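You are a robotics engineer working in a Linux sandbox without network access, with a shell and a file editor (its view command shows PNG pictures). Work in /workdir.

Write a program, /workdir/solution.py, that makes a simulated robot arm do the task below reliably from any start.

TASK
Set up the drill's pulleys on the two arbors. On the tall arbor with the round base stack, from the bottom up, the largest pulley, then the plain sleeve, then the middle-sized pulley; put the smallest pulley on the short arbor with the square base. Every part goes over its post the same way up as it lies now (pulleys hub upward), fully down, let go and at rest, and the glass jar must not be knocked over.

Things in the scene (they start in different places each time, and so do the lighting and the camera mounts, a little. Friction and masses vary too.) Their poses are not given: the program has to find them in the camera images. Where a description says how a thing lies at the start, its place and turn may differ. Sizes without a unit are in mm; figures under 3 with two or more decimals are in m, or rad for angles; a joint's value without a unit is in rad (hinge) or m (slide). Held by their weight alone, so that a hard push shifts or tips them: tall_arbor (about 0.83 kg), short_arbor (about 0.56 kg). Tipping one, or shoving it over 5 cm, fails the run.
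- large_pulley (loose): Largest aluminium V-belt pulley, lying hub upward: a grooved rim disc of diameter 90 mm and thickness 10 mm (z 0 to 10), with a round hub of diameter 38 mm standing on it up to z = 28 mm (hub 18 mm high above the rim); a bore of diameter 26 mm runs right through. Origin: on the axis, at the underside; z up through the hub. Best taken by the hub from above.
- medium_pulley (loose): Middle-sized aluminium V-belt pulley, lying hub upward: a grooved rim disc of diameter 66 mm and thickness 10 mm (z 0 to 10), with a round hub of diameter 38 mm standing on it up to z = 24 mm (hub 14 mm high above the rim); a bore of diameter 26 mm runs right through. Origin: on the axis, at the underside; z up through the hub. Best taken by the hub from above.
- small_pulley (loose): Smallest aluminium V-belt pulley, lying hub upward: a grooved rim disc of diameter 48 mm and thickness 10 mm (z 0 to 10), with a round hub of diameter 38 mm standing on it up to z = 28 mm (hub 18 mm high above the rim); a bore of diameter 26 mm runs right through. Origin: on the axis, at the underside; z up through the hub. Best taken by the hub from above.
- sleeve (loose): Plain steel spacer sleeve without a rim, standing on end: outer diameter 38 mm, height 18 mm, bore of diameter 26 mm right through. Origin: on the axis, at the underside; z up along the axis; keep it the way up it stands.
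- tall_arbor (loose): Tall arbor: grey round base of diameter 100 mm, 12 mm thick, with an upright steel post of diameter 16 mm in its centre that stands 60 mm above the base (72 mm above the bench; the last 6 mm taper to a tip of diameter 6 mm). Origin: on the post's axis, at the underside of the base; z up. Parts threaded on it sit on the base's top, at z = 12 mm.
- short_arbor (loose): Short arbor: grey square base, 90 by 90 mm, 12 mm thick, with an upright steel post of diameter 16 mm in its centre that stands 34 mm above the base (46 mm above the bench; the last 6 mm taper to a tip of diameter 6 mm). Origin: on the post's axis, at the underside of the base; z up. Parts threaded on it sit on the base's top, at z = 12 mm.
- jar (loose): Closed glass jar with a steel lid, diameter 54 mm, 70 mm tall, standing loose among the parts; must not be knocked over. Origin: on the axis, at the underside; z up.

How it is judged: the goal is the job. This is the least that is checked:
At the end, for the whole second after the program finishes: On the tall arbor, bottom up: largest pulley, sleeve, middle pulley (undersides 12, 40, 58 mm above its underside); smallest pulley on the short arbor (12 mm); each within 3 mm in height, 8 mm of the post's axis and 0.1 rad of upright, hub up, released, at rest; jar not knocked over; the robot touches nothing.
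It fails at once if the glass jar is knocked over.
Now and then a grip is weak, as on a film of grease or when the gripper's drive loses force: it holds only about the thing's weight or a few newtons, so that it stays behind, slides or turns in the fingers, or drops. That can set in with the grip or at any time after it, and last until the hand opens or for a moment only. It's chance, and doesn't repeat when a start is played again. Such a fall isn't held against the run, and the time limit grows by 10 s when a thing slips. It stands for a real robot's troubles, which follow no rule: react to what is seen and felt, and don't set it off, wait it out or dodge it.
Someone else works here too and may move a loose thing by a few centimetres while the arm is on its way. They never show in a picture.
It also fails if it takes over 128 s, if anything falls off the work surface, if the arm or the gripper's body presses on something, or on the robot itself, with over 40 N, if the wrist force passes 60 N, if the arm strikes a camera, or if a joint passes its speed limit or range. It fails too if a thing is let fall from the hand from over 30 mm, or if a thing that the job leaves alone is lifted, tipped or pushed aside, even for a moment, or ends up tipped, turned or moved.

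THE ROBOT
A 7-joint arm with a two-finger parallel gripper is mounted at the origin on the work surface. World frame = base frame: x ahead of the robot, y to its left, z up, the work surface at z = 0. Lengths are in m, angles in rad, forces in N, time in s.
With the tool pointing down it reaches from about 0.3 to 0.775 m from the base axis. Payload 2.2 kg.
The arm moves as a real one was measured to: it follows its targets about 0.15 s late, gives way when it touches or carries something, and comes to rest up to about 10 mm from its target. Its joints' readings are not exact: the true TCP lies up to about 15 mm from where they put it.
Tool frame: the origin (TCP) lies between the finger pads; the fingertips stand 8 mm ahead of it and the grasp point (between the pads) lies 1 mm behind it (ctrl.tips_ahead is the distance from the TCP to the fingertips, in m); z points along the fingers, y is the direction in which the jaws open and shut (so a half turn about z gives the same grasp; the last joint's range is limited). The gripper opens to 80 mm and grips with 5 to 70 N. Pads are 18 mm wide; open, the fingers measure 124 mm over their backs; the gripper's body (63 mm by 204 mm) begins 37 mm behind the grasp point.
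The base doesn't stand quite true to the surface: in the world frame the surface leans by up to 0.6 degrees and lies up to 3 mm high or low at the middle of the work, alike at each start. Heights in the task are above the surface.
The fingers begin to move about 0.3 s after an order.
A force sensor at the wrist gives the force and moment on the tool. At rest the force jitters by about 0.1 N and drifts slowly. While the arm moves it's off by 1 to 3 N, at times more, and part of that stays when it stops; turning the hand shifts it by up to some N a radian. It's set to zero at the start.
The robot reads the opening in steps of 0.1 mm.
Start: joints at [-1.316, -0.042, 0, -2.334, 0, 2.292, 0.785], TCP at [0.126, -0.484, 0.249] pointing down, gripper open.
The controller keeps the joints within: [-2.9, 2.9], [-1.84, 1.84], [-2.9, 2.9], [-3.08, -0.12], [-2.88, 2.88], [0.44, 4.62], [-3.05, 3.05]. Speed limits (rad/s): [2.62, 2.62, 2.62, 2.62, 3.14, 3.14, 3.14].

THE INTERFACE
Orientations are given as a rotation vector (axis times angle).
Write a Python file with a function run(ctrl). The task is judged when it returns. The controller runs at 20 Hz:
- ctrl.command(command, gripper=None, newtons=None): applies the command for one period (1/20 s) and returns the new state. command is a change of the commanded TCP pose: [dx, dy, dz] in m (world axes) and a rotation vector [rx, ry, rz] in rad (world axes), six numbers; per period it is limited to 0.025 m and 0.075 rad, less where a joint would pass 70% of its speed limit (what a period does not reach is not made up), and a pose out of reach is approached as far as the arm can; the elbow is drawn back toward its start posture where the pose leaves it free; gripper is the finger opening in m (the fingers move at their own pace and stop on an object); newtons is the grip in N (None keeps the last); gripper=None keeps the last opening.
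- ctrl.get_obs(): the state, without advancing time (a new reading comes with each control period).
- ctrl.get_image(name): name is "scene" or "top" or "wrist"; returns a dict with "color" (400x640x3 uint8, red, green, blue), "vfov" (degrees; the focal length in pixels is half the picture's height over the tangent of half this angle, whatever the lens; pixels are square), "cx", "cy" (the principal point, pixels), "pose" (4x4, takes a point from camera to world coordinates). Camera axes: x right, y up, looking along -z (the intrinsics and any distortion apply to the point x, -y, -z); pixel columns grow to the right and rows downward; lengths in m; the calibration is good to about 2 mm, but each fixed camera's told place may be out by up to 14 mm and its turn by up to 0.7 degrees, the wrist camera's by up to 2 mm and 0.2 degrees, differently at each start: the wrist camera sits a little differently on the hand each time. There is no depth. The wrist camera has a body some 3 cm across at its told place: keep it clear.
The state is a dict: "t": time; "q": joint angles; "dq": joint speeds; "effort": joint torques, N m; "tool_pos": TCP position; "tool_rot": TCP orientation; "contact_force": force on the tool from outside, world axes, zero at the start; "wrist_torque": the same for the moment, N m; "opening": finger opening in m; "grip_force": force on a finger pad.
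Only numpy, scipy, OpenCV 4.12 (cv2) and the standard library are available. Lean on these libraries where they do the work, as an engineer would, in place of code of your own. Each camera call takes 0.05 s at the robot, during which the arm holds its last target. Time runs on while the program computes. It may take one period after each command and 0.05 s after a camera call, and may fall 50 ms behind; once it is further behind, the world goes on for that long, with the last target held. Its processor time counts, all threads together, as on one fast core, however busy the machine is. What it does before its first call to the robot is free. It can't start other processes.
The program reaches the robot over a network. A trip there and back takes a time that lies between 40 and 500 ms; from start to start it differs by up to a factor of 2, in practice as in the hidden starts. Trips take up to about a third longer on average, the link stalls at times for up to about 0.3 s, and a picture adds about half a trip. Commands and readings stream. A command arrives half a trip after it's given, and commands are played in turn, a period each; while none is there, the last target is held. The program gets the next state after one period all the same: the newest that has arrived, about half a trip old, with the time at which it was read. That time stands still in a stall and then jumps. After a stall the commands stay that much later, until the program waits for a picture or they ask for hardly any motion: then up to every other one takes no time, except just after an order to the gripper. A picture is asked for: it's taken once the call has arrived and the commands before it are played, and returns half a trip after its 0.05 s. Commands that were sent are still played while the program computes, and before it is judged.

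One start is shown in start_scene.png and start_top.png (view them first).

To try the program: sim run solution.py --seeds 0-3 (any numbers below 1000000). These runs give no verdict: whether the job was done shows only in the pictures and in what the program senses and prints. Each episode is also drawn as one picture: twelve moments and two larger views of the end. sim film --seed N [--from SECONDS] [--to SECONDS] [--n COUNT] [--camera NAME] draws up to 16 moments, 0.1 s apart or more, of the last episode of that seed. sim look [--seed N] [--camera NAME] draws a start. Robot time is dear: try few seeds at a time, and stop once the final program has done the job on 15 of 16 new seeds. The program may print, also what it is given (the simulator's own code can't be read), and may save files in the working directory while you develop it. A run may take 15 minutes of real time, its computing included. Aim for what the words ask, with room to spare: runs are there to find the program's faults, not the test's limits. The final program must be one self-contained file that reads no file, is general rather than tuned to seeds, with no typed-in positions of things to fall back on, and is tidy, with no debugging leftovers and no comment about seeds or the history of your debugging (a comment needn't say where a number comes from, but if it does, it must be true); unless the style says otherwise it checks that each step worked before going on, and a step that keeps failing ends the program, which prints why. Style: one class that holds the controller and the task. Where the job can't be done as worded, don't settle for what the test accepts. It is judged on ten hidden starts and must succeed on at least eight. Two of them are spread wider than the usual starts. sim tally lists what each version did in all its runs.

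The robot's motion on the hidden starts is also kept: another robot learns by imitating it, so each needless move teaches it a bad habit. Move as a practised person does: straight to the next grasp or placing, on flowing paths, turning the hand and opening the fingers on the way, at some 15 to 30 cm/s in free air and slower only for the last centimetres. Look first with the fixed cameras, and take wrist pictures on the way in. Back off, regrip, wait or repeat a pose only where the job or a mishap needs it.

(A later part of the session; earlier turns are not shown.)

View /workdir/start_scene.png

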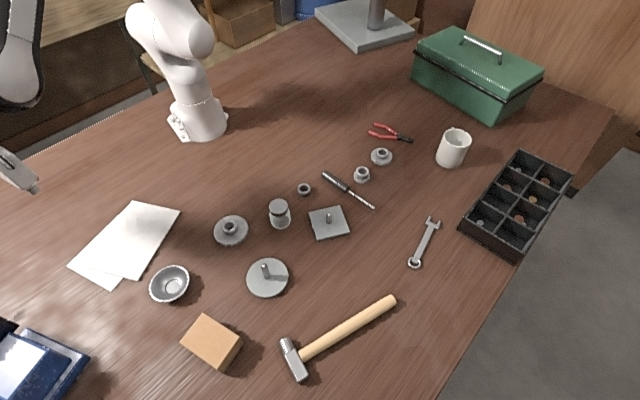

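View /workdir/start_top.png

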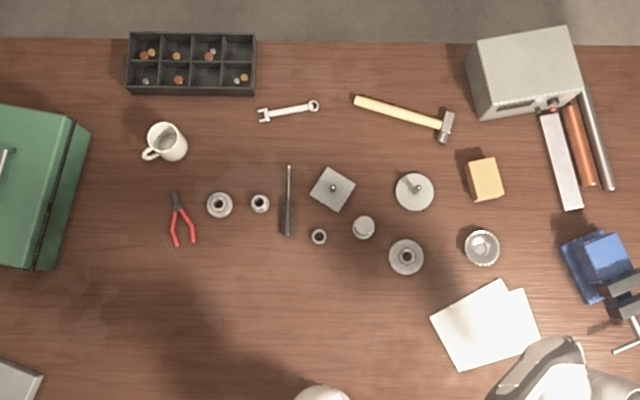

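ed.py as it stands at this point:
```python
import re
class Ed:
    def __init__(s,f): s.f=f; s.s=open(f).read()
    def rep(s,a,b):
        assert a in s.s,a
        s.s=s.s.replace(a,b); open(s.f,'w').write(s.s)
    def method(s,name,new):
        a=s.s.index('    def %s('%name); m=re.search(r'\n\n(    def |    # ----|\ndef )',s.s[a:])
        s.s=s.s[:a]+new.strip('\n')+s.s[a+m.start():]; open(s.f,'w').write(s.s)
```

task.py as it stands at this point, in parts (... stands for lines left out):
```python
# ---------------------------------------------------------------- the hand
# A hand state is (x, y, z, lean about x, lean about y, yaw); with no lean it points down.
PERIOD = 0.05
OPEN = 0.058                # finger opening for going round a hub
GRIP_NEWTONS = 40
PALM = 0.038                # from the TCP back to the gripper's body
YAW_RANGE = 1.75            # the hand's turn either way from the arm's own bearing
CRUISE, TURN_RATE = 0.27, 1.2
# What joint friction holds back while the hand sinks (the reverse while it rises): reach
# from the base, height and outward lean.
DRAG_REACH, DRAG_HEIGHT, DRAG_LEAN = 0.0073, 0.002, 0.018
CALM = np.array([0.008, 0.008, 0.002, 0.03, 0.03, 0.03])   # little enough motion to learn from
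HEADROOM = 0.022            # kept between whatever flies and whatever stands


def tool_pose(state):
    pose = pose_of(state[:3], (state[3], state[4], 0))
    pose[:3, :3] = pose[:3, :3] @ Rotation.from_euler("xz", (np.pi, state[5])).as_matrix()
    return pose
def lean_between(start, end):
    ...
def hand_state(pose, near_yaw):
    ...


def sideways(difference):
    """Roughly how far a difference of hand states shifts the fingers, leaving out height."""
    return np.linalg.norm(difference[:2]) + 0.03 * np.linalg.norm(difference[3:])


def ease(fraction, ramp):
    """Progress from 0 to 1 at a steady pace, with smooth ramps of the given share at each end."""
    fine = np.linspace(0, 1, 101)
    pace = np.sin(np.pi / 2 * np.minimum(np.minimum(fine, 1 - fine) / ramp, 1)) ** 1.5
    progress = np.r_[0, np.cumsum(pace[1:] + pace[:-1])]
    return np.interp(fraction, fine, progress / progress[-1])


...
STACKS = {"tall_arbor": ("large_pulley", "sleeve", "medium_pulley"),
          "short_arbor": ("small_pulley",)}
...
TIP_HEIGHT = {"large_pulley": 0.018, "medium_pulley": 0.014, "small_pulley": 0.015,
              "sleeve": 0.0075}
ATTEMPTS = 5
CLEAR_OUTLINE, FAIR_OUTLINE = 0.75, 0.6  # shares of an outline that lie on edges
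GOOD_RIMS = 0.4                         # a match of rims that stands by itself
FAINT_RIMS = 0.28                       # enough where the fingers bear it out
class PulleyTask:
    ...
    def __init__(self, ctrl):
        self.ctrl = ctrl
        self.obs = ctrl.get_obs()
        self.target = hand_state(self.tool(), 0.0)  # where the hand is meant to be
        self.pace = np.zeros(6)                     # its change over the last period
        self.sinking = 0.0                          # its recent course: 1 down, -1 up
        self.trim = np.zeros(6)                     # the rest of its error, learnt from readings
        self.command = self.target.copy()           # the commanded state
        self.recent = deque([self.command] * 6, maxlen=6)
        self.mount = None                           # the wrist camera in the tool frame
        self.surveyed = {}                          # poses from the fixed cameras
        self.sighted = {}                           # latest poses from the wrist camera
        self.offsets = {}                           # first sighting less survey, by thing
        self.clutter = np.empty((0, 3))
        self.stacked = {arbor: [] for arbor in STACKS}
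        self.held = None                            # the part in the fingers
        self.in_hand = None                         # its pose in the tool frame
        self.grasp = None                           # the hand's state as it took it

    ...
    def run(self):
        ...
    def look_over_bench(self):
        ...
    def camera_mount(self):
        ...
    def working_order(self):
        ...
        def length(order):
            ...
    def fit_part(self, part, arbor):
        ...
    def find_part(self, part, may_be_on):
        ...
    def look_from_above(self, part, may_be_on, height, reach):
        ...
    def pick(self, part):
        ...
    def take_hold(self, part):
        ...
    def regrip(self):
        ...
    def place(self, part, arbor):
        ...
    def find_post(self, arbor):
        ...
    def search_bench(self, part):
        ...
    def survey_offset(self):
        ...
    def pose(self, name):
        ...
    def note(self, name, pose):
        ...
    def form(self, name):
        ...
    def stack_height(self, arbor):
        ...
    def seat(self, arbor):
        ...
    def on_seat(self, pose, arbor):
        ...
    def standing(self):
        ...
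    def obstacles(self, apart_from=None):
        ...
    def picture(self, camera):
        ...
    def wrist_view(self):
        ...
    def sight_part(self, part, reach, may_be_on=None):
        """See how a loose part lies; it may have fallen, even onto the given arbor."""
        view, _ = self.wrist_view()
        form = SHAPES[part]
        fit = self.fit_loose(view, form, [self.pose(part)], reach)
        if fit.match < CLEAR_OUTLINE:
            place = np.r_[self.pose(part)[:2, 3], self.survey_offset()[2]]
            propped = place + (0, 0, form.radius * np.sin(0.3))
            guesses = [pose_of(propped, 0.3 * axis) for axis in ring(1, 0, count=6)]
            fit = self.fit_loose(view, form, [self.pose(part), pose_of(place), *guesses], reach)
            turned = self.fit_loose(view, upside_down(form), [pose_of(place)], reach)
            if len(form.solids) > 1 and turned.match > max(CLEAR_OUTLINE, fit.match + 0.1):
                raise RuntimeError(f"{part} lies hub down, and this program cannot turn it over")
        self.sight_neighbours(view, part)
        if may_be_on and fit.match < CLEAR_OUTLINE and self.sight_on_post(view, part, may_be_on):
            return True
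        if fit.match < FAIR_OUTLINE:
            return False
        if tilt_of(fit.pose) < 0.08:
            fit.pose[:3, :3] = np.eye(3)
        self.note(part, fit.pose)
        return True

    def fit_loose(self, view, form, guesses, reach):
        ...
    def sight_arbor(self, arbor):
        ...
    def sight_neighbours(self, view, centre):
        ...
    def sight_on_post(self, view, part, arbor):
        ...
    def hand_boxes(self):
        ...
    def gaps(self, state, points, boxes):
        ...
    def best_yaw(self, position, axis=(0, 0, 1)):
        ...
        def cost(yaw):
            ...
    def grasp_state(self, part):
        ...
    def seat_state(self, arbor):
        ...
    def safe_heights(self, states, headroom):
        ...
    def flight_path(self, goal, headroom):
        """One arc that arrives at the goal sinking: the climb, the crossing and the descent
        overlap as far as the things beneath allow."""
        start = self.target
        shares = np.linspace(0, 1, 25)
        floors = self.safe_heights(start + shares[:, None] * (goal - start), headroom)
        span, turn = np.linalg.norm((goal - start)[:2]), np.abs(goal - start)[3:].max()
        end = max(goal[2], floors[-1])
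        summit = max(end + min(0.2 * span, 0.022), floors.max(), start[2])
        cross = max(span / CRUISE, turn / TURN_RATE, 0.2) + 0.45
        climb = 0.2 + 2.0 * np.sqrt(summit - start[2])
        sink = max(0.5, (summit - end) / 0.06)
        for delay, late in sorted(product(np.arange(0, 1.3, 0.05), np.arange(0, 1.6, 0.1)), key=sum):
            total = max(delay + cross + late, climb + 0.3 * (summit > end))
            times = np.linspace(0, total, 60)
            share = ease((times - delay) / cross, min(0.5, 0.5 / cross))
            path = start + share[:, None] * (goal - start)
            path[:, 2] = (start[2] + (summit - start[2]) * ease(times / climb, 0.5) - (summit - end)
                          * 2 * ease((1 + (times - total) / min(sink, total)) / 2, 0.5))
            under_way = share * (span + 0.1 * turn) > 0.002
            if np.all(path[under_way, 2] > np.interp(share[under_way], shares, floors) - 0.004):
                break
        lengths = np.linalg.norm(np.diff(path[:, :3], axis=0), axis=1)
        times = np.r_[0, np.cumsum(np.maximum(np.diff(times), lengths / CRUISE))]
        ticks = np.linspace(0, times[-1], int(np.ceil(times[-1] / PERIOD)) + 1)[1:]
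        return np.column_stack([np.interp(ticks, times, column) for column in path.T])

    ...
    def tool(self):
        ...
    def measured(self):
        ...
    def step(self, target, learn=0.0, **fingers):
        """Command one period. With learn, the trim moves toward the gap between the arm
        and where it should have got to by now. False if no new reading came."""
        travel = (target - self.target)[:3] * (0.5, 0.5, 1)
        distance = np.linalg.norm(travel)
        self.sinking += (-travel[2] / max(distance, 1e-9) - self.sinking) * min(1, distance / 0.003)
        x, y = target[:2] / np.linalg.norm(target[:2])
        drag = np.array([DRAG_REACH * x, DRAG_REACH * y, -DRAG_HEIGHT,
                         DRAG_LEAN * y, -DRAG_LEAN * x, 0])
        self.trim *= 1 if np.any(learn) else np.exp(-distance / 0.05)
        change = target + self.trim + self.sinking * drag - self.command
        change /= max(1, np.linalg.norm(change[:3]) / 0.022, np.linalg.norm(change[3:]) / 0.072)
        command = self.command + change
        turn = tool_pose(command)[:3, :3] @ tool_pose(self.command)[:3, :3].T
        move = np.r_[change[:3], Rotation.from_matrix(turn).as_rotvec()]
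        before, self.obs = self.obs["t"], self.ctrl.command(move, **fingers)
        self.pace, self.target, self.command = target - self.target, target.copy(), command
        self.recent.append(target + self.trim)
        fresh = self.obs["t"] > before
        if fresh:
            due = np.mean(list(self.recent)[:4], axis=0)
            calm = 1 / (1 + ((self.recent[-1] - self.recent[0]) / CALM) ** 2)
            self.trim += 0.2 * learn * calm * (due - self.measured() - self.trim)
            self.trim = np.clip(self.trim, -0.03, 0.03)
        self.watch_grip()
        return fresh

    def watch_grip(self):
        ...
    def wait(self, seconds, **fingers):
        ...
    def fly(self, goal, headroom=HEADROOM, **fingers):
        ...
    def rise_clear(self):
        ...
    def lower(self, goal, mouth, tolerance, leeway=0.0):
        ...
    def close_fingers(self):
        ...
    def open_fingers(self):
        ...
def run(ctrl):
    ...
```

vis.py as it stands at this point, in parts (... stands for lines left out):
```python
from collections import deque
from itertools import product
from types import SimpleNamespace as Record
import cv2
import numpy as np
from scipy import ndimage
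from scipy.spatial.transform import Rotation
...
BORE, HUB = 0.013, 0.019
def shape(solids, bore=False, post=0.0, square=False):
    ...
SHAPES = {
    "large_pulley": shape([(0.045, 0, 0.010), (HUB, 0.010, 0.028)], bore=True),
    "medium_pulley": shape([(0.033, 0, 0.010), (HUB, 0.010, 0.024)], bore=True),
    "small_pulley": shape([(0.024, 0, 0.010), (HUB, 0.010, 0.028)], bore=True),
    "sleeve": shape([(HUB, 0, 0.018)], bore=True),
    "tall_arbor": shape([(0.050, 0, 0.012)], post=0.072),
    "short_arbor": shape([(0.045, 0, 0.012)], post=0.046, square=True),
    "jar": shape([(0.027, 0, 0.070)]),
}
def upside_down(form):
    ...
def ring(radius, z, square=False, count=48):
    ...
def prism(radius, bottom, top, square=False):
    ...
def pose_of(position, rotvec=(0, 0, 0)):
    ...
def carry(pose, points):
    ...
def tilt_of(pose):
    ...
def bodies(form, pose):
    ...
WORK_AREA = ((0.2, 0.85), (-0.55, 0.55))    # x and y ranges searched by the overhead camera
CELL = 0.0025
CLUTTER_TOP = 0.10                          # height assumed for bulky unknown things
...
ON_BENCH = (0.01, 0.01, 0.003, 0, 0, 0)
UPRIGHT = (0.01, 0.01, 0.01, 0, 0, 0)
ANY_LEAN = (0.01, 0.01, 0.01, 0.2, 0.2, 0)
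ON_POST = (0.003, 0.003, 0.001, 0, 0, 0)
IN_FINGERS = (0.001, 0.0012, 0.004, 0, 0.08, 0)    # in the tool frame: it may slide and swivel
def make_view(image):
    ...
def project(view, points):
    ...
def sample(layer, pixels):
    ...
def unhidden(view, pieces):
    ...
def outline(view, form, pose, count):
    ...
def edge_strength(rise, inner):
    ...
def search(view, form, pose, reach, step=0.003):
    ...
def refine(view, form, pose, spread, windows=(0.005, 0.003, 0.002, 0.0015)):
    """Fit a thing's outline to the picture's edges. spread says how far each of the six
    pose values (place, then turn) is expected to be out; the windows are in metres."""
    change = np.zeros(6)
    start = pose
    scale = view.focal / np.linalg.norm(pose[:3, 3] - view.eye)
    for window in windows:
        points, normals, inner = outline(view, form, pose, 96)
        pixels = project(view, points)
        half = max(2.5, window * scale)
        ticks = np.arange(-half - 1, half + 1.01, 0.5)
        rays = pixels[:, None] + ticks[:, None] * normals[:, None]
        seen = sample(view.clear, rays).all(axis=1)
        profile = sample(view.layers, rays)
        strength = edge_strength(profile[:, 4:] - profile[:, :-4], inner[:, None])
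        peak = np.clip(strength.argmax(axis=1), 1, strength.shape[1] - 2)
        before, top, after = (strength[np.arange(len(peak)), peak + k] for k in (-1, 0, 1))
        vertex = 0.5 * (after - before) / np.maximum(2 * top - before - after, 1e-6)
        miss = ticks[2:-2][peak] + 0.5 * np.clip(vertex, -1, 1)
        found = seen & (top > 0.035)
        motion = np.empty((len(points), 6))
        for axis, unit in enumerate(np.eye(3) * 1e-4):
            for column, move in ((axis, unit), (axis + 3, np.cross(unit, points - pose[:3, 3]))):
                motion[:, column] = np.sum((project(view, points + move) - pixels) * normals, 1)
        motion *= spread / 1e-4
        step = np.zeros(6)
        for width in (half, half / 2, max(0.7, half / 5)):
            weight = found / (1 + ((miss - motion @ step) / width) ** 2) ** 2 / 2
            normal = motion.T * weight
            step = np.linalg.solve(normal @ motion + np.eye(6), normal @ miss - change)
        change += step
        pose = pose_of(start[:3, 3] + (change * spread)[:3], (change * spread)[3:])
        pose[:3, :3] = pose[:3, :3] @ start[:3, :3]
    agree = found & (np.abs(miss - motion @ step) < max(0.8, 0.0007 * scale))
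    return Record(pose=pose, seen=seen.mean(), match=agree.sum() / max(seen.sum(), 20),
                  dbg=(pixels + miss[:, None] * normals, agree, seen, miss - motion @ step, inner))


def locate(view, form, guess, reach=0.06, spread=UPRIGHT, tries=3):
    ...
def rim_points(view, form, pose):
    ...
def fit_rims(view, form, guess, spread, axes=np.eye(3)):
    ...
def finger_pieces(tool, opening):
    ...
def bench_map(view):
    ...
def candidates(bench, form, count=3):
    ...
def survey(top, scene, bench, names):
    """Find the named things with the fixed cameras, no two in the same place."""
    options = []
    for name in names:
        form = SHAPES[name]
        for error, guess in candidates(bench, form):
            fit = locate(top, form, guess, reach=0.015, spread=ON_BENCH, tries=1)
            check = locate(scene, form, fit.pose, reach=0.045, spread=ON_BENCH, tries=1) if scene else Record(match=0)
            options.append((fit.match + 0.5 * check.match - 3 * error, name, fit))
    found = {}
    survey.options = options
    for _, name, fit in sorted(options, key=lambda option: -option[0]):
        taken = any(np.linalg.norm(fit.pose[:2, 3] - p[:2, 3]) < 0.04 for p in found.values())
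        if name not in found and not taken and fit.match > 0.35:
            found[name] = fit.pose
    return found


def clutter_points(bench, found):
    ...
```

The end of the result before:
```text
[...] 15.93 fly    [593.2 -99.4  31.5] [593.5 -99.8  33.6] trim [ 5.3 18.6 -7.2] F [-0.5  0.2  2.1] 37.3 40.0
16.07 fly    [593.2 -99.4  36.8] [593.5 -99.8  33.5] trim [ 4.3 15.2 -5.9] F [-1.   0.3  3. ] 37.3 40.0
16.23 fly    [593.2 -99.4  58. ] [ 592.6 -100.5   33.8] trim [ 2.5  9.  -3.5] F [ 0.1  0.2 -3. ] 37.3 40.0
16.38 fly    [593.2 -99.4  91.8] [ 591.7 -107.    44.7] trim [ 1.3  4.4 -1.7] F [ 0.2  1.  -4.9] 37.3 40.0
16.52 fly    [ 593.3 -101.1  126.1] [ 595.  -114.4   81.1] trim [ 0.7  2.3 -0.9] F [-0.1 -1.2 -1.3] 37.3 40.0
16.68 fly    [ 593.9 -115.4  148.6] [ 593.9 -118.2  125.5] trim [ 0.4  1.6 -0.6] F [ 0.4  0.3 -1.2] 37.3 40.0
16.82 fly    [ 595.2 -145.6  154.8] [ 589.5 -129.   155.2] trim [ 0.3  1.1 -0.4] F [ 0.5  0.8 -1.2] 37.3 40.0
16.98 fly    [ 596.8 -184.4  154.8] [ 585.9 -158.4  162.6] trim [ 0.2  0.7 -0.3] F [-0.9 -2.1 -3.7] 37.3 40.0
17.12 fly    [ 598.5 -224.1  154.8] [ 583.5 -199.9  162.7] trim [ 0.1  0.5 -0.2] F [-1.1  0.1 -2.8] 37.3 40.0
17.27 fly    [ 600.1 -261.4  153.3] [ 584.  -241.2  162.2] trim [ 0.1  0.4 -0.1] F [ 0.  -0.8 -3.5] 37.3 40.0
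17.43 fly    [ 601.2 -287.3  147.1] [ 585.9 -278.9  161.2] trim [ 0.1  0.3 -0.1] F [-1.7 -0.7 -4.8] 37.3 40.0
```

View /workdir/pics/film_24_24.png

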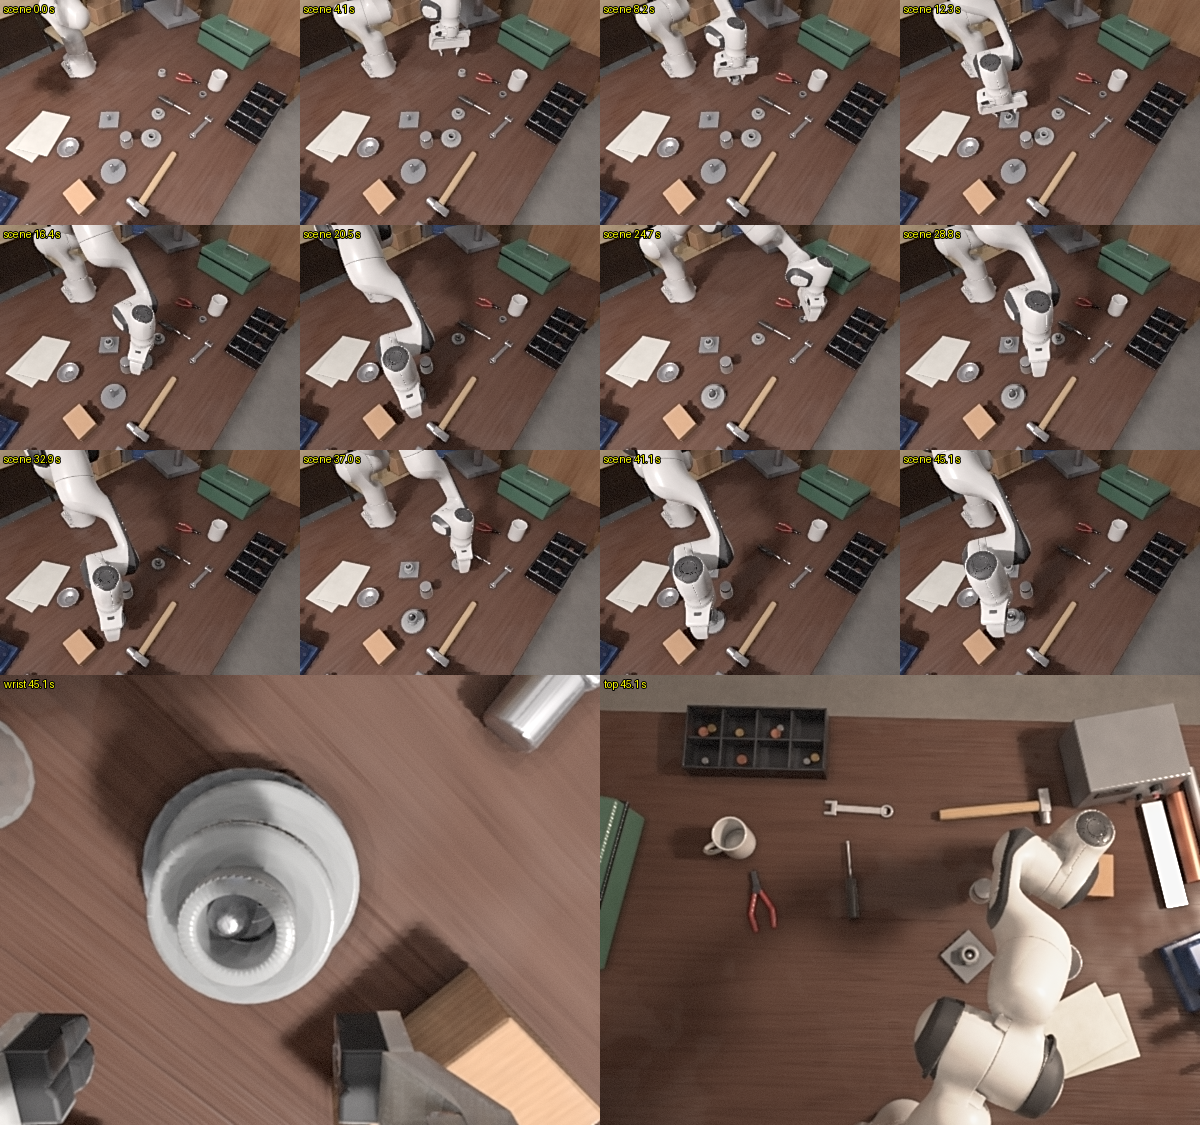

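```bash
cd /workdir; python3 - <<'E'
from ed import Ed
e=Ed('task.py')
e.rep('''def ease(fraction''','''def route(start, goal, shares):
    """Hand states along the straight line between two, bowed out if it nears the base."""
    def line(share):
        return start + share[:, None] * (goal - start)

    probes = np.linspace(0.1, 0.9, 9)
    least = min(NEAREST_REACH, np.linalg.norm(start[:2]), np.linalg.norm(goal[:2]))
    lacking = least - np.linalg.norm(line(probes)[:, :2], axis=1)
    bow = max(0.0, np.max(lacking / (probes * (1 - probes))))
    states = line(shares)
    states[:, :2] *= 1 + (bow * shares * (1 - shares) / np.linalg.norm(states[:, :2], axis=1))[:, None]
    return states


def ease(fraction''')
e.rep("self.safe_heights(start + shares[:, None] * (goal - start), headroom)","self.safe_heights(route(start, goal, shares), headroom)")
e.rep("path = start + share[:, None] * (goal - start)","path = route(start, goal, share)")
e.rep("CRUISE, TURN_RATE = 0.27, 1.2\n","CRUISE, TURN_RATE = 0.26, 1.2\nNEAREST_REACH = 0.38        # nearer the base the joints have to turn too fast\n")
e.rep("        self.trim *= 1 if np.any(learn) else np.exp(-distance / 0.05)\n","""        if not np.any(learn):
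            self.trim += (self.lasting - self.trim) * min(1, distance / 0.05)
""")
e.rep('''        if fresh:
            due''','''        if fresh and np.any(learn):
            due''')
e.rep("            self.trim = np.clip(self.trim, -0.03, 0.03)\n","            self.trim = np.clip(self.trim, -0.05, 0.05)\n            self.lasting = self.trim - np.clip(self.trim, -STICKING, STICKING)\n")
e.rep("HEADROOM = 0.022 ","STICKING = np.array([0.003, 0.003, 0.004, 0.02, 0.02, 0.02])  # errors that friction explains\nHEADROOM = 0.022 ")
e.rep("learnt from readings\n","learnt from readings\n        self.lasting = np.zeros(6)                  # the part of the trim kept between moves\n")
e.rep('''        if tilt_of(fit.pose) < 0.08:
            fit.pose[:3, :3] = np.eye(3)
''','''        if tilt_of(fit.pose) < 0.14:
            fit = refine(view, form, pose_of(fit.pose[:3, 3]), UPRIGHT)
''')
e=Ed('vis.py'); e.rep("    change = np.zeros(6)\n    start = pose\n","    start, spread, change = pose, np.array(spread), np.zeros(6)\n")
E
cat > fin.py <<'E'
import re
v=open('vis.py').read(); t=open('task.py').read()
v=re.sub(r',\n +dbg=\(.*\)\)\n',')\n',v).replace(', seen=1)',')').replace("    survey.options = options\n","")
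v=v.replace(''' if scene else Record(match=0)''','')
doc='''"""Thread the drill's pulleys and sleeve onto the two arbors.

The fixed cameras say roughly where everything is. On the way in to each grasp and each post,
a wrist picture is fitted with the thing's known shape, which places it relative to the hand.
Parts are lowered until the wrist feels them rest, and the fingers' opening and force are
watched for slips all the while. Lengths are in metres and angles in radians.
"""
'''
open('solution.py','w').write(doc+v+t)
E
python3 fin.py; awk 'length>100{print FILENAME": "FNR}' solution.py; cat solution.py
```

```text
solution.py: 417
solution.py: 543
solution.py: 828
solution.py: 930
"""Thread the drill's pulleys and sleeve onto the two arbors.

The fixed cameras say roughly where everything is. On the way in to each grasp and each post,
a wrist picture is fitted with the thing's known shape, which places it relative to the hand.
Parts are lowered until the wrist feels them rest, and the fingers' opening and force are
watched for slips all the while. Lengths are in metres and angles in radians.
"""
from collections import deque
from itertools import product
from types import SimpleNamespace as Record

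import cv2
import numpy as np
from scipy import ndimage
from scipy.spatial.transform import Rotation

# ---------------------------------------------------------------- the things
# A solid is (radius, bottom, top); the square base's "radius" is half its side.
BORE, HUB = 0.013, 0.019


def shape(solids, bore=False, post=0.0, square=False):
    top = max(post, solids[-1][2])
    return Record(solids=solids, bore=bore, post=post, square=square, top=top,
                  radius=solids[0][0] * (np.sqrt(2) if square else 1))


SHAPES = {
    "large_pulley": shape([(0.045, 0, 0.010), (HUB, 0.010, 0.028)], bore=True),
    "medium_pulley": shape([(0.033, 0, 0.010), (HUB, 0.010, 0.024)], bore=True),
    "small_pulley": shape([(0.024, 0, 0.010), (HUB, 0.010, 0.028)], bore=True),
    "sleeve": shape([(HUB, 0, 0.018)], bore=True),
    "tall_arbor": shape([(0.050, 0, 0.012)], post=0.072),
    "short_arbor": shape([(0.045, 0, 0.012)], post=0.046, square=True),
    "jar": shape([(0.027, 0, 0.070)]),
}


def upside_down(form):
    return shape([(r, form.top - high, form.top - low) for r, low, high in form.solids[::-1]], True)


def ring(radius, z, square=False, count=48):
    angle = np.arange(count) * 2 * np.pi / count
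    xy = np.c_[np.cos(angle), np.sin(angle)]
    if square:
        xy /= np.abs(xy).max(axis=1, keepdims=True)
    return np.c_[radius * xy, np.full(count, z)]


def prism(radius, bottom, top, square=False):
    return np.vstack([ring(radius, bottom, square), ring(radius, top, square)])


def pose_of(position, rotvec=(0, 0, 0)):
    pose = np.eye(4)
    pose[:3, :3] = Rotation.from_rotvec(rotvec).as_matrix()
    pose[:3, 3] = position
    return pose


def carry(pose, points):
    return points @ pose[:3, :3].T + pose[:3, 3]


def tilt_of(pose):
    return np.arccos(np.clip(pose[2, 2], -1, 1))


def bodies(form, pose):
    """The corner points of each convex piece of a thing, its post last."""
    pieces = [prism(*solid, form.square and i == 0) for i, solid in enumerate(form.solids)]
    if form.post:
        pieces.append(prism(0.0085, form.solids[-1][2], form.post))
    return [carry(pose, piece) for piece in pieces]


# ---------------------------------------------------------------- vision
WORK_AREA = ((0.2, 0.85), (-0.55, 0.55))    # x and y ranges searched by the overhead camera
CELL = 0.0025
CLUTTER_TOP = 0.10                          # height assumed for bulky unknown things

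# How far a guessed pose may be out: x, y, z and the turns about them.
ON_BENCH = (0.01, 0.01, 0.003, 0, 0, 0)
UPRIGHT = (0.01, 0.01, 0.01, 0, 0, 0)
ANY_LEAN = (0.01, 0.01, 0.01, 0.2, 0.2, 0)
ON_POST = (0.003, 0.003, 0.001, 0, 0, 0)
IN_FINGERS = (0.001, 0.0012, 0.004, 0, 0.08, 0)    # in the tool frame: it may slide and swivel


def make_view(image):
    """A picture as two layers: 'warmth' (high on wood, low on metal) and brightness."""
    rgb = cv2.GaussianBlur(image["color"].astype(np.float32), (0, 0), 0.7) + 8
    layers = cv2.merge([cv2.log(rgb[..., 0] / rgb[..., 2]), rgb[..., 1] / rgb[..., 1].mean()])
    height, width = layers.shape[:2]
    return Record(layers=layers, pose=image["pose"], eye=image["pose"][:3, 3],
                  centre=np.array([image["cx"], image["cy"]]),
                  focal=height / 2 / np.tan(np.radians(image["vfov"]) / 2),
                  clear=np.ones((height, width), np.uint8))


def project(view, points):
    local = (points - view.eye) @ view.pose[:3, :3]
    depth = np.maximum(-local[..., 2:], 0.01)
    return view.centre + view.focal * local[..., :2] * (1, -1) / depth


def sample(layer, pixels):
    """A layer's values at a two-dimensional array of pixels; zero outside the picture."""
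    return cv2.remap(layer, pixels.astype(np.float32), None, cv2.INTER_LINEAR)


def unhidden(view, pieces):
    """The mask of the view's pixels that the given convex pieces leave clear."""
    mask = view.clear.copy()
    for piece in pieces:
        hull = cv2.convexHull(np.round(project(view, piece)).astype(np.int32))
        cv2.fillConvexPoly(mask, hull, 0)
    return mask


def outline(view, form, pose, count):
    """Points on a thing's silhouette and round its bore: their places in the world, their
    normals in the picture (pointing away from the metal), and which are on the bore."""
    pieces = bodies(form, pose)
    hulls = [cv2.convexHull(project(view, p).astype(np.float32), returnPoints=False)[:, 0]
             for p in pieces]
    loops = [piece[hull] for piece, hull in zip(pieces, hulls)]
    polygons = [project(view, loop).astype(np.float32) for loop in loops]
    loops = loops[:len(form.solids)]
    if form.bore:
        loops.append(carry(pose, ring(BORE, form.top)))
    points, normals, inner = [], [], []
    for index, loop in enumerate(loops):
        is_bore = index == len(form.solids)
        loop = np.vstack([loop, loop[:1]])
        pixels = project(view, loop)
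        arc = np.r_[0, np.cumsum(np.linalg.norm(np.diff(pixels, axis=0), axis=1))]
        n = count // 2 if index else count
        at = (np.arange(n) + 0.5) * arc[-1] / n
        spots = np.column_stack([np.interp(at, arc, column) for column in loop.T])
        along = np.diff(pixels, axis=0)[np.searchsorted(arc, at) - 1]
        normal = along[:, ::-1] * (1, -1) / np.linalg.norm(along, axis=1, keepdims=True)
        uv = project(view, spots)
        normal *= np.sign(np.sum(normal * (uv - uv.mean(axis=0)))) * (-1 if is_bore else 1)
        others = [] if is_bore else polygons[:index] + polygons[index + 1:]
        keep = [all(cv2.pointPolygonTest(other, tuple(p), False) < 0 for other in others)
                for p in uv + normal]
        points.append(spots[keep])
        normals.append(normal[keep])
        inner.append(np.full(sum(keep), is_bore))
    return np.vstack(points), np.vstack(normals), np.concatenate(inner)


def edge_strength(rise, inner):
    """How much a change of the two layers along an outline's normal looks like its edge."""
    warmth, light = rise[..., 0], rise[..., 1]
    return np.where(inner, -0.5 * light, warmth + 0.1 * np.abs(light))


def search(view, form, pose, reach, step=0.003):
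    """The best few sideways shifts of a thing by how well its outline meets edges."""
    points, normals, inner = outline(view, form, pose, 40)
    ticks = np.arange(-reach, reach + step / 2, step)
    shifts = np.stack(np.meshgrid(ticks, ticks, [0.0], indexing="ij"), -1).reshape(-1, 3)
    pixels = project(view, points + shifts[:, None])
    gap = normals * max(1.3, step * view.focal / np.linalg.norm(pose[:3, 3] - view.eye))
    seen = sample(view.clear, pixels + gap) & sample(view.clear, pixels - gap)
    rise = sample(view.layers, pixels + gap) - sample(view.layers, pixels - gap)
    votes = np.clip(edge_strength(rise, inner) / 0.2, -1, 1)
    score = ((votes * seen).sum(axis=1) / (seen.sum(axis=1) + 0.2 * len(points)))
    score = score.reshape(len(ticks), -1).astype(np.float32)
    peaks = np.flatnonzero(score == cv2.dilate(score, np.ones((5, 5))))
    best = peaks[np.argsort(-score.flat[peaks])[:3]]
    return [(score.flat[i], pose_of(shifts[i]) @ pose) for i in best]


def refine(view, form, pose, spread, windows=(0.005, 0.003, 0.002, 0.0015)):
    """Fit a thing's outline to the picture's edges. spread says how far each of the six
    pose values (place, then turn) is expected to be out; the windows are in metres."""
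    start, spread, change = pose, np.array(spread), np.zeros(6)
    scale = view.focal / np.linalg.norm(pose[:3, 3] - view.eye)
    for window in windows:
        points, normals, inner = outline(view, form, pose, 96)
        pixels = project(view, points)
        half = max(2.5, window * scale)
        ticks = np.arange(-half - 1, half + 1.01, 0.5)
        rays = pixels[:, None] + ticks[:, None] * normals[:, None]
        seen = sample(view.clear, rays).all(axis=1)
        profile = sample(view.layers, rays)
        strength = edge_strength(profile[:, 4:] - profile[:, :-4], inner[:, None])
        peak = np.clip(strength.argmax(axis=1), 1, strength.shape[1] - 2)
        before, top, after = (strength[np.arange(len(peak)), peak + k] for k in (-1, 0, 1))
        vertex = 0.5 * (after - before) / np.maximum(2 * top - before - after, 1e-6)
        miss = ticks[2:-2][peak] + 0.5 * np.clip(vertex, -1, 1)
        found = seen & (top > 0.035)
        motion = np.empty((len(points), 6))
        for axis, unit in enumerate(np.eye(3) * 1e-4):
            for column, move in ((axis, unit), (axis + 3, np.cross(unit, points - pose[:3, 3]))):
                motion[:, column] = np.sum((project(view, points + move) - pixels) * normals, 1)
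        motion *= spread / 1e-4
        step = np.zeros(6)
        for width in (half, half / 2, max(0.7, half / 5)):
            weight = found / (1 + ((miss - motion @ step) / width) ** 2) ** 2 / 2
            normal = motion.T * weight
            step = np.linalg.solve(normal @ motion + np.eye(6), normal @ miss - change)
        change += step
        pose = pose_of(start[:3, 3] + (change * spread)[:3], (change * spread)[3:])
        pose[:3, :3] = pose[:3, :3] @ start[:3, :3]
    agree = found & (np.abs(miss - motion @ step) < max(0.8, 0.0007 * scale))
    return Record(pose=pose, seen=seen.mean(), match=agree.sum() / max(seen.sum(), 20))


def locate(view, form, guess, reach=0.06, spread=UPRIGHT, tries=3):
    """Find a thing near a guessed pose; the best fit is returned, however poor."""
    spread = np.array(spread, float)
    turns = [0.0]
    if form.square:
        turns, spread[5] = [-0.2, 0.0, 0.2], 0.2
    starts = []
    for turn in turns:
        starts += search(view, form, guess @ pose_of((0, 0, 0), (0, 0, turn)), reach)
    starts.sort(key=lambda start: -start[0])
    fits = []
    for _, pose in starts[:tries]:
        fits.append(refine(view, form, pose, spread))
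        if abs(fits[-1].pose[2, 3] - guess[2, 3]) > 0.025:
            fits[-1].match = 0.0    # something else of another size, at an impossible height
        if fits[-1].match > 0.8:
            break
    return max(fits, key=lambda fit: fit.match)


def rim_points(view, form, pose):
    """The points of a part's circular edges that the view shows, in the part's own frame."""
    eye = carry(np.linalg.inv(pose), view.eye)
    radius, bottom, top = form.solids[0]
    foot = ring(radius, bottom)
    groups = [(ring(BORE, form.top), view.clear), (ring(HUB, form.top), view.clear),
              (foot[foot[:, :2] @ eye[:2] > radius ** 2], view.clear)]
    if top < form.top:
        groups.append((ring(radius, top), unhidden(view, bodies(form, pose)[-1:])))
    return np.vstack([points[sample(mask, project(view, carry(pose, points))[None])[0] > 0]
                      for points, mask in groups if len(points)])


def fit_rims(view, form, guess, spread, axes=np.eye(3)):
    """Fit a part by all its circular edges at once, which also works with grey metal behind
    it. spread is the guess's likely error along and about the given axes. The search is a
    cross-entropy one, as single edge points are too easily taken for their neighbours."""
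    points = rim_points(view, form, guess)
    on_top = points[:, 2] == form.top
    if on_top.sum() < 15:
        return Record(pose=guess, match=0.0)
    along = (project(view, carry(guess, points + 0.01 * np.cross((0, 0, 1), points)))
             - project(view, carry(guess, points)))
    normals = along[:, ::-1] * (1, -1) / np.linalg.norm(along, axis=1, keepdims=True)
    pivot = carry(guess, np.array([0, 0, form.top - 0.005]))
    arms = carry(guess, points) - pivot
    layers = cv2.merge([view.layers[..., 0], np.log(view.layers[..., 1])])
    scale = view.focal / np.linalg.norm(pivot - view.eye)
    random = np.random.default_rng(0)
    mean, covariance = np.zeros(6), np.eye(6)
    for blur in (0.001, 0.001, 0.0006, 0.0006, 0.00035, 0.00035, 0.00035):
        gap = normals * max(1.2, blur * scale)
        trials = random.multivariate_normal(mean, covariance, 400)
        shifts, turns = (half @ axes.T for half in np.hsplit(trials * spread, 2))
        turned = arms @ Rotation.from_rotvec(turns).as_matrix().transpose(0, 2, 1)
        pixels = project(view, pivot + shifts[:, None] + turned)
        seen = sample(view.clear, pixels + gap) & sample(view.clear, pixels - gap)
        rise = np.abs(sample(layers, pixels + gap) - sample(layers, pixels - gap)).sum(axis=2)
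        support = seen * rise / (rise + 0.12)
        match = support.mean(axis=1)
        elite = np.argsort(0.004 * np.sum(trials ** 2, axis=1) - match)[:25]
        mean, covariance = trials[elite].mean(axis=0), 1.3 * np.cov(trials[elite].T)
    best = elite[0]
    pose = pose_of(pivot + shifts[best], turns[best]) @ pose_of(-pivot) @ guess
    return Record(pose=pose, match=min(match[best], support[best, on_top].mean()))


def finger_pieces(tool, opening):
    """Boxes round the two fingers, as the wrist camera sees them."""
    corners = [(x, opening / 2 + y, z) for x in (-0.012, 0.012)
               for y, z in ((-0.002, 0.010), (0.016, 0.010), (-0.002, -0.04), (0.04, -0.04))]
    return [carry(tool, np.array(corners) * (1, side, 1)) for side in (1, -1)]


def bench_map(view):
    """The overhead picture laid out on the bench: each cell's place, how much it looks like
    grey metal (0 to 1), and whether anything at all covers the wood there."""
    xs, ys = (np.arange(low, high, CELL) for low, high in WORK_AREA)
    places = np.stack(np.meshgrid(xs, ys, [0.01], indexing="ij"), -1)[:, :, 0]
    layers = sample(view.layers, project(view, places))
    wood = np.dstack([cv2.medianBlur(np.clip(layers[..., i] * gain, 0, 255).astype(np.uint8), 141)
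                      / gain for i, gain in enumerate((250, 100))])
    contrast = np.maximum(wood[..., 0] - np.percentile(layers[..., 0], 3), 0.05)
    cooler = (wood[..., 0] - layers[..., 0]) / contrast
    warmer, lighter = layers[..., 0] - wood[..., 0], layers[..., 1] / wood[..., 1]
    covered = ((cooler > 0.35) | (warmer > 0.15) | (lighter > 1.35)
               | ((warmer > 0.06) & (lighter > 1.1)))
    return Record(places=places, grey=np.clip(1.3 * cooler, 0, 1).astype(np.float32),
                  covered=covered)


def candidates(bench, form, count=3):
    """The poses at which a thing's footprint best matches the grey patches on the bench."""
    radius = form.solids[0][0]
    half = int((form.radius + 0.012) / CELL)
    u, v = np.mgrid[-half:half + 1, -half:half + 1] * CELL
< truncated lines 314-695 >
..., 0, count=6)]
            fit = self.fit_loose(view, form, [self.pose(part), pose_of(place), *guesses], reach)
            turned = self.fit_loose(view, upside_down(form), [pose_of(place)], reach)
            if len(form.solids) > 1 and turned.match > max(CLEAR_OUTLINE, fit.match + 0.1):
                raise RuntimeError(f"{part} lies hub down, and this program cannot turn it over")
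        self.sight_neighbours(view, part)
        if may_be_on and fit.match < CLEAR_OUTLINE and self.sight_on_post(view, part, may_be_on):
            return True
        if fit.match < FAIR_OUTLINE:
            return False
        if tilt_of(fit.pose) < 0.14:
            fit = refine(view, form, pose_of(fit.pose[:3, 3]), UPRIGHT)
        self.note(part, fit.pose)
        return True

    def fit_loose(self, view, form, guesses, reach):
        """The best fit from any of the guesses that is mostly in view and clear of the posts."""
        posts = np.array([self.pose(arbor)[:2, 3] for arbor in STACKS])
        fits = [locate(view, form, guess, reach, ANY_LEAN) for guess in guesses]
        for fit in fits:
            if fit.seen < 0.5 or np.linalg.norm(posts - fit.pose[:2, 3], axis=1).min() < 0.022:
                fit.match = 0.0
        return max(fits, key=lambda fit: fit.match)

    def sight_arbor(self, arbor):
        """See how the held part sits in the fingers, and the arbor past it."""
        view, tool = self.wrist_view()
        form = SHAPES[self.held]
        fit = fit_rims(view, form, tool @ self.in_hand, IN_FINGERS, tool[:3, :3])
        if fit.match > GOOD_RIMS:
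            self.in_hand = np.linalg.inv(tool) @ fit.pose
        wider = shape([(r + 0.0015, low, high) for r, low, high in form.solids])
        view.clear = unhidden(view, bodies(wider, tool @ self.in_hand))
        fit = locate(view, self.form(arbor), self.pose(arbor), spread=(0.01, 0.01, 0.004, 0, 0, 0))
        if fit.match < FAIR_OUTLINE or fit.seen < 0.22:
            return False
        self.note(arbor, fit.pose)
        self.sight_neighbours(view, arbor)
        return True

    def sight_neighbours(self, view, centre):
        """Bring up to date the tall things near enough to be in the hand's way."""
        for name in ("jar", *STACKS):
            pose = self.pose(name)
            if name != centre and np.linalg.norm(pose[:2, 3] - self.pose(centre)[:2, 3]) < 0.18:
                fit = locate(view, self.form(name), pose, reach=0.045, tries=1,
                             spread=(0.01, 0.01, 0.003, 0, 0, 0))
                if fit.match > CLEAR_OUTLINE and fit.seen > 0.4:
                    self.note(name, fit.pose)

    def sight_on_post(self, view, part, arbor):
        """True if the view shows the part on its seat."""
        view.clear = unhidden(view, bodies(SHAPES[arbor], self.pose(arbor))[-1:])
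        fit = fit_rims(view, SHAPES[part], pose_of(self.seat(arbor)), ON_POST)
        if fit.match < FAINT_RIMS or not self.on_seat(fit.pose, arbor):
            return False
        self.sighted[part] = fit.pose
        return True

    # ---- planning
    def hand_boxes(self):
        """The moving pieces in the tool frame: centre x, y, half sizes x, y, and lowest z."""
        camera = self.mount[:3, 3]
        boxes = [(0, 0, 0.011, OPEN / 2 + 0.020, self.ctrl.tips_ahead),
                 (0, 0, 0.032, 0.102, -PALM),
                 (camera[0], camera[1], 0.02, 0.02, camera[2] + 0.02)]
        if self.held:
            radius = SHAPES[self.held].radius
            boxes.append((0, 0, radius, radius, self.in_hand[2, 3]))
        return np.array(boxes)

    def gaps(self, state, points, boxes):
        """The sideways gap from each of the hand's boxes to each point."""
        c, s = np.cos(state[5]), np.sin(state[5])
        local = (points[:, :2] - state[:2]) @ np.array([[c, s], [s, -c]])
        beyond = np.abs(local - boxes[:, None, :2]) - boxes[:, None, 2:4]
        return np.linalg.norm(np.maximum(beyond, 0), axis=2) + np.minimum(beyond.max(axis=2), 0)

    def best_yaw(self, position, axis=(0, 0, 1)):
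        """The yaw with room round the hand that needs the least turning. Once the hand is
        there it keeps its yaw unless space is tight. A leaning part is taken with level jaws."""
        points = self.obstacles(apart_from=position)
        points = points[np.linalg.norm(points[:, :2] - position[:2], axis=1) < 0.15]
        boxes = self.hand_boxes()[:3]
        over = 2 * (position[2] - boxes[:, 4:] - points[:, 2])
        bearing = np.arctan2(position[1], position[0])
        there = np.linalg.norm(position[:2] - self.target[:2]) < 0.06
        room, turning, centring = (0.012, 1.2, 0.0) if there else (0.025, 0.5, 0.2)

        def cost(yaw):
            gaps = np.maximum(self.gaps(np.r_[position, 0, 0, yaw], points, boxes), over)
            crowding = points[:, 3] * np.maximum(1 - gaps / room, 0) ** 2
            roll = axis[0] * np.sin(yaw) - axis[1] * np.cos(yaw)
            return (10 * crowding.max(axis=1, initial=0).sum() + 100 * roll ** 2
                    + turning * abs(yaw - self.target[5]) + centring * (yaw - bearing) ** 2)

        yaws = self.target[5] + np.arange(-70, 71) * 0.075
        return min(yaws[np.abs(yaws - bearing) < YAW_RANGE + 0.2 * there], key=cost)

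    def grasp_state(self, part):
        pose = self.pose(part)
        position = carry(pose, np.array([0, 0, TIP_HEIGHT[part] + self.ctrl.tips_ahead]))
        axis = pose[:3, 2]
        return np.r_[position, lean_between((0, 0, 1), axis), self.best_yaw(position, axis)]

    def seat_state(self, arbor):
        """The hand's state with the held part level and fully down on the arbor."""
        seat = self.seat(arbor)
        state = np.r_[0, 0, 0, 0, 0, self.best_yaw(seat + (0, 0, self.in_hand[2, 3]))]
        part = tool_pose(state) @ self.in_hand
        if tilt_of(part) > 0.08:
            state[3:5] = np.clip(lean_between(part[:3, 2], (0, 0, 1)), -0.35, 0.35)
        state[:3] = seat - (tool_pose(state) @ self.in_hand)[:3, 3]
        return state

    def safe_heights(self, states, headroom):
        """For each hand state, the lowest height at which it clears what stands beneath."""
        points, boxes = self.obstacles(), self.hand_boxes()
        heights = []
        for state in states:
            near = points[np.abs(points[:, :2] - state[:2]).max(axis=1) < 0.14]
            under = self.gaps(state, near, boxes) < 0.02
            heights.append(np.max(under * (near[:, 2] + boxes[:, 4:]), initial=0) + headroom)
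        return np.maximum(heights, boxes[:, 4].max() + self.survey_offset()[2] + headroom)

    def flight_path(self, goal, headroom):
        """One arc that arrives at the goal sinking: the climb, the crossing and the descent
        overlap as far as the things beneath allow."""
        start = self.target
        shares = np.linspace(0, 1, 25)
        floors = self.safe_heights(route(start, goal, shares), headroom)
        span, turn = np.linalg.norm((goal - start)[:2]), np.abs(goal - start)[3:].max()
        end = max(goal[2], floors[-1])
        summit = max(end + min(0.2 * span, 0.022), floors.max(), start[2])
        cross = max(span / CRUISE, turn / TURN_RATE, 0.2) + 0.45
        climb = 0.2 + 2.0 * np.sqrt(summit - start[2])
        sink = max(0.5, (summit - end) / 0.06)
        for delay, late in sorted(product(np.arange(0, 1.3, 0.05), np.arange(0, 1.6, 0.1)), key=sum):
            total = max(delay + cross + late, climb + 0.3 * (summit > end))
            times = np.linspace(0, total, 60)
            share = ease((times - delay) / cross, min(0.5, 0.5 / cross))
            path = route(start, goal, share)
            path[:, 2] = (start[2] + (summit - start[2]) * ease(times / climb, 0.5) - (summit - end)
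                          * 2 * ease((1 + (times - total) / min(sink, total)) / 2, 0.5))
            under_way = share * (span + 0.1 * turn) > 0.002
            if np.all(path[under_way, 2] > np.interp(share[under_way], shares, floors) - 0.004):
                break
        lengths = np.linalg.norm(np.diff(path[:, :3], axis=0), axis=1)
        times = np.r_[0, np.cumsum(np.maximum(np.diff(times), lengths / CRUISE))]
        ticks = np.linspace(0, times[-1], int(np.ceil(times[-1] / PERIOD)) + 1)[1:]
        return np.column_stack([np.interp(ticks, times, column) for column in path.T])

    # ---- moving
    def tool(self):
        return pose_of(self.obs["tool_pos"], self.obs["tool_rot"])

    def measured(self):
        return hand_state(self.tool(), self.target[5])

    def step(self, target, learn=0.0, **fingers):
        """Command one period. With learn, the trim moves toward the gap between the arm
        and where it should have got to by now. False if no new reading came."""
        travel = (target - self.target)[:3] * (0.5, 0.5, 1)
        distance = np.linalg.norm(travel)
        self.sinking += (-travel[2] / max(distance, 1e-9) - self.sinking) * min(1, distance / 0.003)
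        x, y = target[:2] / np.linalg.norm(target[:2])
        drag = np.array([DRAG_REACH * x, DRAG_REACH * y, -DRAG_HEIGHT,
                         DRAG_LEAN * y, -DRAG_LEAN * x, 0])
        if not np.any(learn):
            self.trim += (self.lasting - self.trim) * min(1, distance / 0.05)
        change = target + self.trim + self.sinking * drag - self.command
        change /= max(1, np.linalg.norm(change[:3]) / 0.022, np.linalg.norm(change[3:]) / 0.072)
        command = self.command + change
        turn = tool_pose(command)[:3, :3] @ tool_pose(self.command)[:3, :3].T
        move = np.r_[change[:3], Rotation.from_matrix(turn).as_rotvec()]
        before, self.obs = self.obs["t"], self.ctrl.command(move, **fingers)
        self.pace, self.target, self.command = target - self.target, target.copy(), command
        self.recent.append(target + self.trim)
        fresh = self.obs["t"] > before
        if fresh and np.any(learn):
            due = np.mean(list(self.recent)[:4], axis=0)
            calm = 1 / (1 + ((self.recent[-1] - self.recent[0]) / CALM) ** 2)
            self.trim += 0.2 * learn * calm * (due - self.measured() - self.trim)
            self.trim = np.clip(self.trim, -0.05, 0.05)
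            self.lasting = self.trim - np.clip(self.trim, -STICKING, STICKING)
        self.watch_grip()
        return fresh

    def watch_grip(self):
        """Keep track of the held part, and notice when the fingers close on nothing."""
        if not self.held:
            return
        if self.obs["opening"] > 2 * HUB - 0.006:
            self.sighted[self.held] = self.tool() @ self.in_hand
        else:
            print(f"{self.held} slipped out of the fingers.")
            x, y = self.pose(self.held)[:2, 3]
            self.sighted[self.held] = pose_of((x, y, self.survey_offset()[2]))
            self.held = None

    def wait(self, seconds, **fingers):
        for _ in range(round(seconds / PERIOD)):
            self.step(self.target, **fingers)

    def fly(self, goal, headroom=HEADROOM, **fingers):
        """Move through free air. Gives up, returning False, if the grip fails before the
        held part has left the bench or if the part is lost on the way."""
        carrying = self.held
        for state in self.flight_path(goal, headroom):
            self.step(state, **fingers)
            if self.held != carrying:
                for share in (0.7, 0.55, 0.4):
                    self.step(self.target + share * self.pace)
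                return False
            if (carrying and self.obs["grip_force"] < GRIP_NEWTONS / 2
                    and np.linalg.norm((state - self.grasp)[:3]) < 0.018):
                return False
        return True

    def rise_clear(self):
        if self.mount is not None:
            start = self.target.copy()
            rise = max(self.safe_heights([start], HEADROOM + 0.01)[0] - start[2], 0)
            for share in ease(np.linspace(0, 1, 15)[1:], 0.5):
                self.step(start + (0, 0, share * rise, 0, 0, 0))

    def lower(self, goal, mouth, tolerance, leeway=0.0):
        """Sink to the goal, passing the height of the mouth only once lined up with it.
        With a leeway, go on until the held part is felt to rest, up to that much early.
        False if something else is touched, the part is lost or the goal is not reached."""
        carrying, seating = self.held, leeway > 0
        speed = self.pace / PERIOD
        limit = np.array([0.14, 0.14, 0.17, 0.6, 0.6, 1.0])
        bottom = goal[2] - (0.014 if seating else 0.0)
        learn = np.array([1, 1, 0 if seating else 1, 0.5, 0.5, 0.5])
        forces = deque([self.obs["contact_force"][2]], maxlen=12)
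        lined_up = False
        for _ in range(120):
            planned = goal - self.target
            lined_up |= sideways(goal - self.measured()) < tolerance and self.target[2] < mouth + 0.015
            floor = bottom if lined_up else mouth + 3 * sideways(planned)
            wanted = np.clip(7 * planned, -limit, limit)
            wanted[2] = -min(limit[2], max(0.09, 4 * (self.target[2] - mouth)),
                             0.028 + 3.2 * max(-planned[2] - 0.003, 0),
                             max(self.target[2] - floor, 0) / (2.5 * PERIOD))
            speed = np.clip(wanted, speed - limit / 4, speed + limit / 4)
            speed[2] = max(speed[2], wanted[2])
            while not self.step(self.target + speed * PERIOD, learn):
                speed *= 0.6
            if self.held != carrying:
                self.target[2] = self.measured()[2] + 0.005
                return False
            force, short = self.obs["contact_force"][2], self.measured()[2] - goal[2]
            push = force - np.median(forces)
            if push < 2:
                forces.append(force)
            if push > (3.5 if short < 0.004 else 7):
                self.target[2] = max(self.target[2], goal[2] + short - 0.001)
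                return short < max(leeway, 0.004)
            if lined_up and short < (-0.005 if seating else 0.005) and -planned[2] < 0.002:
                self.target[2] = goal[2] - (0.005 if seating else 0.0)
                return True
        return False

    def close_fingers(self):
        """Close while the arm settles. True if the fingers stop on something of a hub's width."""
        for _ in range(40):
            before = self.obs["opening"]
            fresh = self.step(self.target, 0.7 * (before > OPEN - 0.002), gripper=0.0,
                              newtons=GRIP_NEWTONS)
            opening = self.obs["opening"]
            if fresh and opening < 2 * HUB + 0.004 and abs(opening - before) < 0.0007:
                break
        return abs(opening - 2 * HUB) < 0.003

    def open_fingers(self):
        self.held = None
        for _ in range(40):
            self.step(self.target, gripper=OPEN)
            if self.obs["opening"] > 2 * HUB + 0.006:
                return
        raise RuntimeError("the fingers do not open")


def run(ctrl):
    PulleyTask(ctrl).run()
```

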